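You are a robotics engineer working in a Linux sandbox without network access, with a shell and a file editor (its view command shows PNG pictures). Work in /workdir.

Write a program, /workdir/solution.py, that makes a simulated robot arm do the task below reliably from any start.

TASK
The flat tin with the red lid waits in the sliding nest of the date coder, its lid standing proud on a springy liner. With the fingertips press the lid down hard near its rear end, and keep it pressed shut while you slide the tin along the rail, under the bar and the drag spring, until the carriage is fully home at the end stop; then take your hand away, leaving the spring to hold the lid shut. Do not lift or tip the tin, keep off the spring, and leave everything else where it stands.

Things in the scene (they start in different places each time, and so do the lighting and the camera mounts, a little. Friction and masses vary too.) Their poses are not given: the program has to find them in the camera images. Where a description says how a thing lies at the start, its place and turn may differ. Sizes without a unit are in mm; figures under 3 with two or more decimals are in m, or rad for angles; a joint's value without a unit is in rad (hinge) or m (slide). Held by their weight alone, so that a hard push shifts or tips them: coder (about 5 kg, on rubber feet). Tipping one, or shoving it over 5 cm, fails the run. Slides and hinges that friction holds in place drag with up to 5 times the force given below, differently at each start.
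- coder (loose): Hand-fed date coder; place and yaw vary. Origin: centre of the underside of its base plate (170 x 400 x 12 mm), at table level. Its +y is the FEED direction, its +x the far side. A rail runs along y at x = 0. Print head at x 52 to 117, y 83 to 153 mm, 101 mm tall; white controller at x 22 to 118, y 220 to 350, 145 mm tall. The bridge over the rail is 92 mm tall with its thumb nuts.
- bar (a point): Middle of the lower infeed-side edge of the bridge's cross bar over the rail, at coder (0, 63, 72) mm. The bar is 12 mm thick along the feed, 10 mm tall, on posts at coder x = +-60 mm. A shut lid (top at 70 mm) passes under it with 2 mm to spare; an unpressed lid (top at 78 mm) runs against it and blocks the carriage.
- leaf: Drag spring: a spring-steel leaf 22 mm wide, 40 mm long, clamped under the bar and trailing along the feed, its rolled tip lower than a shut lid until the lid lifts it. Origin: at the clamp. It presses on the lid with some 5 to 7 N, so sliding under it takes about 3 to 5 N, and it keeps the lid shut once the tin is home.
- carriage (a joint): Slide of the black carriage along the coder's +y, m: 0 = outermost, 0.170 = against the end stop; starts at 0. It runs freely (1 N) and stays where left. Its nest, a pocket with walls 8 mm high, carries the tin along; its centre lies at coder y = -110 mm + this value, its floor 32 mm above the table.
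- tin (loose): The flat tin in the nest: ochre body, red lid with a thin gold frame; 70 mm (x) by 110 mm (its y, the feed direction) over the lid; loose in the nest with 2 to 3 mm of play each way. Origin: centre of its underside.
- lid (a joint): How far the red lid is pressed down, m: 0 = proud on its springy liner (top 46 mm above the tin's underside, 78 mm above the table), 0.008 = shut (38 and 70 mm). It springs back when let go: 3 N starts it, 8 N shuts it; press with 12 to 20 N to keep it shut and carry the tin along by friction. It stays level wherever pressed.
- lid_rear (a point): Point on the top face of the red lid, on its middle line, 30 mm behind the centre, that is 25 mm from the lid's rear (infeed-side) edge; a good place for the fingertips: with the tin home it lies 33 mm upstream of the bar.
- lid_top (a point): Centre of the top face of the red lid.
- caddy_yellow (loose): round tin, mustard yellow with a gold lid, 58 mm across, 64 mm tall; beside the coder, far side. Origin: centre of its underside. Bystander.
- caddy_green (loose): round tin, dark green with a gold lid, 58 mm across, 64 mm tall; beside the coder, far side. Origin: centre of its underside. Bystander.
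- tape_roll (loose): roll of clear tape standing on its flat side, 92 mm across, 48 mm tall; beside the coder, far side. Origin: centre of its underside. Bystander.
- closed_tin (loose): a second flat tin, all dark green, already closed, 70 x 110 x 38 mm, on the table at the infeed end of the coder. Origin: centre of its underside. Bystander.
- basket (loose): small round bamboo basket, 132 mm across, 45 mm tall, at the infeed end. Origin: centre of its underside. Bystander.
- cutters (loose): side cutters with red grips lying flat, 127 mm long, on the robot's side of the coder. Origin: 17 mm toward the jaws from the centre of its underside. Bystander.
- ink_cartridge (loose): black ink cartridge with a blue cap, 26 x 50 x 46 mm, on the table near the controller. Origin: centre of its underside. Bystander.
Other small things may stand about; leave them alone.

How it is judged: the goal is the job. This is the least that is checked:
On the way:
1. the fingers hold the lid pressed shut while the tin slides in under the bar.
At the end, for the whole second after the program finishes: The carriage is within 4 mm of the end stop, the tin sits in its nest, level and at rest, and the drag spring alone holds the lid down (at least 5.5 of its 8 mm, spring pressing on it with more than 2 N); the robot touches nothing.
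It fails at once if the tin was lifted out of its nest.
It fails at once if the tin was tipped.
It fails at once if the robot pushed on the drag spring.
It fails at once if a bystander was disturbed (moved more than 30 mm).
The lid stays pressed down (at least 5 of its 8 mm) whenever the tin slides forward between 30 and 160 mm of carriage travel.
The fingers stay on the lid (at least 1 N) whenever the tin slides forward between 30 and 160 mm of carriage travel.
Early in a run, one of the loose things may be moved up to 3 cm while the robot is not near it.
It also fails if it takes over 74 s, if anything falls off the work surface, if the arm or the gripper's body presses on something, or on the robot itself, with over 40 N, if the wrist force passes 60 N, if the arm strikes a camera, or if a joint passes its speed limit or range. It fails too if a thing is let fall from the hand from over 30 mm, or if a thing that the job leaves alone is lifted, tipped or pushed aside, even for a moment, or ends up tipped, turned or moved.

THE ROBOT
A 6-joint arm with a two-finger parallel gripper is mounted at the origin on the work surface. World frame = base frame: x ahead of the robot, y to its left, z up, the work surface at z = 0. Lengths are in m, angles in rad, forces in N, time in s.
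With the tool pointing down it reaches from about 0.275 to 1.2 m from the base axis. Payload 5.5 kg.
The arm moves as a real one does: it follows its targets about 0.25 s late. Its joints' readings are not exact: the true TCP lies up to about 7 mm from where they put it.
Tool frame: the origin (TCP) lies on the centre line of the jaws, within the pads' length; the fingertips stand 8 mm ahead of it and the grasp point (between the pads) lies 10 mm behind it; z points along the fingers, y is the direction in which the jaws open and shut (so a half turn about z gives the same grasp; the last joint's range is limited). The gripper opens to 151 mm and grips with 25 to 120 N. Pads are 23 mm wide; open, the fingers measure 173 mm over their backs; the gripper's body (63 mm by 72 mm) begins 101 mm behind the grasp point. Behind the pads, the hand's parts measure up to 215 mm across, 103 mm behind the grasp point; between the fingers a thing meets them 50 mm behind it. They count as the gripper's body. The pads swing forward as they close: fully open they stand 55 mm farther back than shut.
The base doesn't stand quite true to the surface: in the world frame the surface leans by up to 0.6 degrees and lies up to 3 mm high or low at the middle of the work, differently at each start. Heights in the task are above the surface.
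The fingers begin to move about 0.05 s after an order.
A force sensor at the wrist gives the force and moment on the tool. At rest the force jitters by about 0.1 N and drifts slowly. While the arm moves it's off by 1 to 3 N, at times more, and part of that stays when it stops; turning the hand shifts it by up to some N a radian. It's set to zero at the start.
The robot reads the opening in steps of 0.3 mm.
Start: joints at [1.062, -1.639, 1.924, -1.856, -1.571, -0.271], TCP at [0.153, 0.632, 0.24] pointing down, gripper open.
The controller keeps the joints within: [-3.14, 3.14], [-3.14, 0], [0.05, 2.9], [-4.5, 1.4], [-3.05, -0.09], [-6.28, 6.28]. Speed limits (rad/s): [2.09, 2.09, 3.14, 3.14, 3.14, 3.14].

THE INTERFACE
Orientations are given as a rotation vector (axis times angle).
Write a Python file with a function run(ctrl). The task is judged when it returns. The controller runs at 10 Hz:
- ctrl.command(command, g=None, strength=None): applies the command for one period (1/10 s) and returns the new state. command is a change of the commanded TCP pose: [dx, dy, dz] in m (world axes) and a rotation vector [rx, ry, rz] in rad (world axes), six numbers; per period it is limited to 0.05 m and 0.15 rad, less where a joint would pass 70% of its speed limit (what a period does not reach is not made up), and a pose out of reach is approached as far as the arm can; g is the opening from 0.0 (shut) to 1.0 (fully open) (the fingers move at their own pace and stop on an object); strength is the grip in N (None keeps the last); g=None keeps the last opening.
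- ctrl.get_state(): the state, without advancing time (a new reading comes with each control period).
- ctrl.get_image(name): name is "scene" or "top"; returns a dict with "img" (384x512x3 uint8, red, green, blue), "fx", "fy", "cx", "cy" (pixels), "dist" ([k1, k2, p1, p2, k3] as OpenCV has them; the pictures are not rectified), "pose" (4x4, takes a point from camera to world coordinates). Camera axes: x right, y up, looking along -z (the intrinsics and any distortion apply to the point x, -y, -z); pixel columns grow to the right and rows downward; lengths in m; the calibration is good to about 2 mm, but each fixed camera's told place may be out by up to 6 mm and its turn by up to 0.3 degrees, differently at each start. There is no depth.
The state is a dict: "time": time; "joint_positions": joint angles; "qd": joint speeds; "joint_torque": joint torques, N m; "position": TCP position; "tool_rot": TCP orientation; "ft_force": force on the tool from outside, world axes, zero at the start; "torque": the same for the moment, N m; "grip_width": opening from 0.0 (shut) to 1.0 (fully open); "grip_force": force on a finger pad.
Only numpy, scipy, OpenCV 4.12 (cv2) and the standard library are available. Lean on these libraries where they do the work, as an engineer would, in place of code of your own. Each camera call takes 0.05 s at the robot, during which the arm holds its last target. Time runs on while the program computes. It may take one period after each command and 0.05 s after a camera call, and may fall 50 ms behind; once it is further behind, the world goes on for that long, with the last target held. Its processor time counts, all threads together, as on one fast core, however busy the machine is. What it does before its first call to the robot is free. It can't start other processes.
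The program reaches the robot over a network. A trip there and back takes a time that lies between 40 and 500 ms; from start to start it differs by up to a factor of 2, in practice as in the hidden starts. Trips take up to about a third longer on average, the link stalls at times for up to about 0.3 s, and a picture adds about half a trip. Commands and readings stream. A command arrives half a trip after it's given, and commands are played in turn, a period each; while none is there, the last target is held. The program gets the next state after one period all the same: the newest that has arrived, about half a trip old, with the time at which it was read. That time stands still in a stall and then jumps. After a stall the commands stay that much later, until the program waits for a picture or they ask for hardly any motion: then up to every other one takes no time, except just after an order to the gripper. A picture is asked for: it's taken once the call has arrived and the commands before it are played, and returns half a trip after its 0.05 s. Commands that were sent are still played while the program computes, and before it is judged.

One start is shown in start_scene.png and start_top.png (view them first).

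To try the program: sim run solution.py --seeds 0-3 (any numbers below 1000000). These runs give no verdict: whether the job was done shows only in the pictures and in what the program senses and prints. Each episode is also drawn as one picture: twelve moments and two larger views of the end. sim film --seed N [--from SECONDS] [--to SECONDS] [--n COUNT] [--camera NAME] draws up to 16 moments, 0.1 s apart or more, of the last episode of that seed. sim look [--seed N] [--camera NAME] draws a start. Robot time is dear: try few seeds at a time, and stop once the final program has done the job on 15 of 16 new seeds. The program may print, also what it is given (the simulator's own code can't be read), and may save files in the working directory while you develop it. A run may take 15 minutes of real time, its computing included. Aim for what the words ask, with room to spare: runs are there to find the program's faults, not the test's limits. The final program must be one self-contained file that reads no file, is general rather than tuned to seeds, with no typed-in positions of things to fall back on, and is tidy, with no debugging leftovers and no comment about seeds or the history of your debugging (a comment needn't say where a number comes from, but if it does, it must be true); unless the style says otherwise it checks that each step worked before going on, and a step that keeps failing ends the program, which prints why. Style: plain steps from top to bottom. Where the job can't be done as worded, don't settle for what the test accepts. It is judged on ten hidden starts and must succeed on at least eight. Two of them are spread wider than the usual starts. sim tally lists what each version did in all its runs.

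View /workdir/start_scene.png

View /workdir/start_top.png

```bash
cd /workdir; ls -la; sim --help; sim run --help; sim look --help; sim film --help; nproc; python3 -c "import cv2,scipy;print(cv2.__version__,scipy.__version__)"
```

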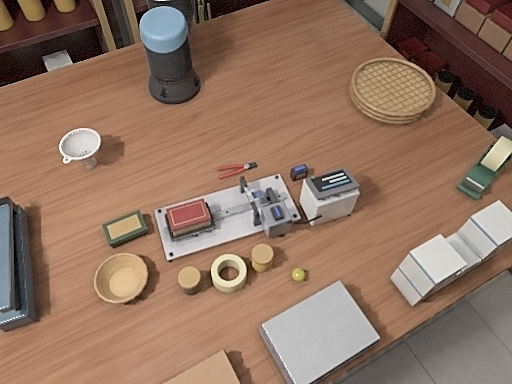

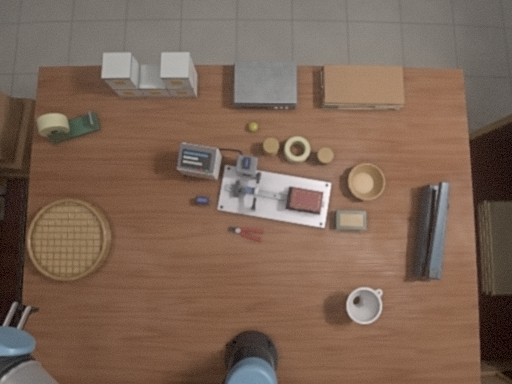

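```text
total 588
drwxr-xr-x  3 agent agent   4096 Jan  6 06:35 .
drwxr-xr-x 23 root  root    4096 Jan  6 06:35 ..
drwxr-xr-x  2 agent agent   4096 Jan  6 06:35 pics
-rw-r--r--  1 agent agent 311176 Jan  1  1970 start_scene.png
-rw-r--r--  1 agent agent 277044 Jan  1  1970 start_top.png
usage: sim [-h] {run,look,film,tally} ...

positional arguments:
  {run,look,film,tally}

options:
  -h, --help            show this help message and exit
usage: sim run [-h] [--seeds SEEDS] [--film] program

positional arguments:
  program

options:
  -h, --help     show this help message and exit
  --seeds SEEDS
  --film
usage: sim look [-h] [--seed SEED] [--camera CAMERA]

options:
  -h, --help       show this help message and exit
  --seed SEED
  --camera CAMERA
usage: sim film [-h] [--seed SEED] [--from START] [--to STOP] [--n N]
                [--camera CAMERA]

options:
  -h, --help       show this help message and exit
  --seed SEED
  --from START
  --to STOP
  --n N
  --camera CAMERA
4
4.12.0 1.16.1
```

```bash
cd /workdir; mkdir -p data; cat > grab.py <<'E'
import numpy as np, pickle, time, os
def run(ctrl):
    s=ctrl.get_state(); print(s)
    out={}
    for k in range(2):
      for n in ("scene","top"):
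        im=ctrl.get_image(n); out[n,k]=im
        if k==0: print(n,{a:b for a,b in im.items() if a!='img'})
        print(ctrl.get_state()['time'])
    i=len(os.listdir('/workdir/data'))
    pickle.dump(out,open('/workdir/data/g%d_%d.pkl'%(i,int(abs(out['top',0]['pose'][0,3])*1e6)),'wb'))
E
sim run grab.py --seeds 0-3; ls data pics; sim look --seed 5; sim tally
```

```text
seed 0: ran (2.99 s)
  peaks (forces smoothed over 0.04 s; joint_speed as a share of its limit): {'wrist_N': 0.04, 'joint_speed': 0.0}
  printed:
    {'time': 0.0, 'joint_positions': array([ 1.06198647, -1.63870737,  1.9242259 , -1.85629484, -1.57079994,
           -0.27103535]), 'qd': array([ 0.00058847, -0.00031675, -0.00124529, -0.00067642, -0.00128065,
            0.00012966]), 'joint_torque': array([ 5.93100776e-02, -4.10421502e+01, -4.69827364e+01, -4.51685528e+00,
           -1.52711829e-02,  9.93750854e-03]), 'position': array([0.15312673, 0.63170567, 0.23999758]), 'tool_rot': array([ 2.46923152e+00,  1.94227462e+00, -2.68110210e-05]), 'ft_force': array([0., 0., 0.]), 'torque': array([-3.72108151e-05, -5.23568056e-04,  3.16711762e-04]), 'grip_force': 0.0, 'grip_width': 0.9990716180371354}
    scene {'fx': 415.55870518445903, 'fy': 415.55870518445903, 'cx': 250.8048451305866, 'cy': 188.85334697778032, 'dist': array([0.00766448, 0.        , 0.        , 0.        , 0.        ]), 'pose': array([[ 0.43795954, -0.7559315 ,  0.48657889,  1.14463664],
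           [ 0.89895804,  0.36336217, -0.24462701, -0.31531097],
           [ 0.0081169 ,  0.54455074,  0.83868862,  1.08105313],
           [ 0.        ,  0.        ,  0.        ,  1.        ]])}
    0.3
    top {'fx': 334.44004685600754, 'fy': 334.44004685600754, 'cx': 258.11631796123515, 'cy': 198.02735405993118, 'dist': array([-0.05121053,  0.        ,  0.        ,  0.        ,  0.        ]), 'pose': array([[-0.00734381,  0.9949628 , -0.09997548,  0.45905985],
           [-0.99996676, -0.00766112, -0.00279034, -0.04024368],
           [-0.00354221,  0.09995166,  0.99498599,  1.21985183],
           [ 0.        ,  0.        ,  0.        ,  1.        ]])}
    0.7167
    1.1417
    1.5667
seed 1: ran (2.84 s)
  peaks (forces smoothed over 0.04 s; joint_speed as a share of its limit): {'wrist_N': 0.04, 'joint_speed': 0.0}
  printed:
    {'time': 0.0, 'joint_positions': array([ 1.06200279, -1.63869225,  1.92420296, -1.85631126, -1.57079533,
           -0.27099182]), 'qd': array([ 1.82186357e-04,  1.27873679e-04, -9.91275556e-04, -6.64884806e-05,
            1.57209815e-03,  8.66274686e-04]), 'joint_torque': array([-4.24562641e-01, -4.03049016e+01, -4.71191388e+01, -4.54221941e+00,
           -8.41794036e-04,  2.28891018e-02]), 'position': array([0.15312459, 0.63172651, 0.2400054 ]), 'tool_rot': array([-2.46926462e+00, -1.94224628e+00, -5.51778372e-06]), 'ft_force': array([0., 0., 0.]), 'torque': array([0.00606845, 0.0040454 , 0.00228666]), 'grip_force': 0.0, 'grip_width': 0.9990716180371354}
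    scene {'fx': 415.55870518445903, 'fy': 415.55870518445903, 'cx': 250.8048451305866, 'cy': 188.85334697778032, 'dist': array([0.00766448, 0.        , 0.        , 0.        , 0.        ]), 'pose': array([[ 0.46993827, -0.7263958 ,  0.5015049 ,  1.15584082],
           [ 0.88269633,  0.38525451, -0.26912107, -0.33013448],
           [ 0.00228139,  0.56914682,  0.82223275,  1.03688922],
           [ 0.        ,  0.        ,  0.        ,  1.        ]])}
    0.275
    top {'fx': 334.44004685600754, 'fy': 334.44004685600754, 'cx': 258.11631796123515, 'cy': 198.02735405993118, 'dist': array([-0.05121053,  0.        ,  0.        ,  0.        ,  0.        ]), 'pose': array([[-2.01033564e-02,  9.94653143e-01, -1.01296501e-01,
             4.51604346e-01],
           [-9.99795416e-01, -2.02260125e-02, -1.83848790e-04,
            -2.22021736e-02],
           [-2.23169006e-03,  1.01272081e-01,  9.94856264e-01,
             1.23914357e+00],
           [ 0.00000000e+00,  0.00000000e+00,  0.00000000e+00,
             1.00000000e+00]])}
    0.6583
    1.0417
    1.4333
seed 2: ran (2.8 s)
  peaks (forces smoothed over 0.04 s; joint_speed as a share of its limit): {'wrist_N': 0.05, 'joint_speed': 0.0}
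  printed:
    {'time': 0.0, 'joint_positions': array([ 1.06202514, -1.63869169,  1.92421367, -1.85629647, -1.57081317,
           -0.2709786 ]), 'qd': array([-3.47802576e-04, -4.31052416e-04,  1.53593140e-04,  9.13873448e-04,
           -5.20533387e-05, -9.72139886e-04]), 'joint_torque': array([ 1.70279876e-01, -4.12728023e+01, -4.69492488e+01, -4.51014016e+00,
           -9.66135801e-03, -1.78193648e-02]), 'position': array([0.15311088, 0.63171633, 0.23999611]), 'tool_rot': array([ 2.46923892e+00,  1.94224432e+00, -2.14654444e-05]), 'ft_force': array([0., 0., 0.]), 'torque': array([-9.31576154e-05,  8.81613420e-04,  6.64818907e-04]), 'grip_force': 0.0, 'grip_width': 0.9990716180371354}
    scene {'fx': 415.55870518445903, 'fy': 415.55870518445903, 'cx': 250.8048451305866, 'cy': 188.85334697778032, 'dist': array([0.00766448, 0.        , 0.        , 0.        , 0.        ]), 'pose': array([[ 0.43130589, -0.75620587,  0.49206495,  1.16187677],
           [ 0.902197  ,  0.36390925, -0.23153969, -0.31052268],
           [-0.00397531,  0.54380395,  0.83920287,  1.06434073],
           [ 0.        ,  0.        ,  0.        ,  1.        ]])}
    0.2667
    top {'fx': 334.44004685600754, 'fy': 334.44004685600754, 'cx': 258.11631796123515, 'cy': 198.02735405993118, 'dist': array([-0.05121053,  0.        ,  0.        ,  0.        ,  0.        ]), 'pose': array([[ 0.01451737,  0.99417127, -0.10683037,  0.4505855 ],
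           [-0.99970971,  0.01648625,  0.01756997, -0.01455157],
           [ 0.01922879,  0.10654429,  0.99412201,  1.24289637],
           [ 0.        ,  0.        ,  0.        ,  1.        ]])}
    0.6417
    1.0167
    1.3917
seed 3: ran (3.03 s)
  peaks (forces smoothed over 0.04 s; joint_speed as a share of its limit): {'wrist_N': 0.04, 'joint_speed': 0.0}
  printed:
    {'time': 0.0, 'joint_positions': array([ 1.06200918, -1.63869477,  1.92419698, -1.85629824, -1.57077318,
           -0.27100074]), 'qd': array([-0.00061912,  0.00077298,  0.00064071,  0.00021098,  0.00049446,
           -0.00052908]), 'joint_torque': array([ 5.36109408e-01, -4.13421356e+01, -4.69465479e+01, -4.48158334e+00,
            3.05998090e-02, -3.56138525e-03]), 'position': array([0.15311203, 0.63173002, 0.2400094 ]), 'tool_rot': array([-2.46923506e+00, -1.94225363e+00,  1.44329054e-05]), 'ft_force': array([0., 0., 0.]), 'torque': array([-0.00477735,  0.00074827,  0.0036419 ]), 'grip_force': 0.0, 'grip_width': 0.9990716180371354}
    scene {'fx': 415.55870518445903, 'fy': 415.55870518445903, 'cx': 250.8048451305866, 'cy': 188.85334697778032, 'dist': array([0.00766448, 0.        , 0.        , 0.        , 0.        ]), 'pose': array([[ 0.43846743, -0.75806001,  0.48279534,  1.15237169],
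           [ 0.89874291,  0.3681919 , -0.23810904, -0.32164884],
           [ 0.00273961,  0.53831194,  0.84274121,  1.06979011],
           [ 0.        ,  0.        ,  0.        ,  1.        ]])}
    0.3083
    top {'fx': 334.44004685600754, 'fy': 334.44004685600754, 'cx': 258.11631796123515, 'cy': 198.02735405993118, 'dist': array([-0.05121053,  0.        ,  0.        ,  0.        ,  0.        ]), 'pose': array([[ 0.02346556,  0.99611573, -0.0848694 ,  0.45346761],
           [-0.999665  ,  0.02245217, -0.01287558, -0.02630164],
           [-0.01092007,  0.0851431 ,  0.99630889,  1.24108871],
           [ 0.        ,  0.        ,  0.        ,  1.        ]])}
    0.7417
    1.1667
    1.6
4 run
data:
g0_450585.pkl
g1_453467.pkl
g2_451604.pkl
g3_459059.pkl

pics:
picture: /workdir/pics/look_1.png
version 1, grab.py: 4 runs, on seeds 0-3; peak wrist force 0 N, highest fall 0 mm, largest shift of a thing to be left alone 0 mm
The program as it stands hasn't run.
```

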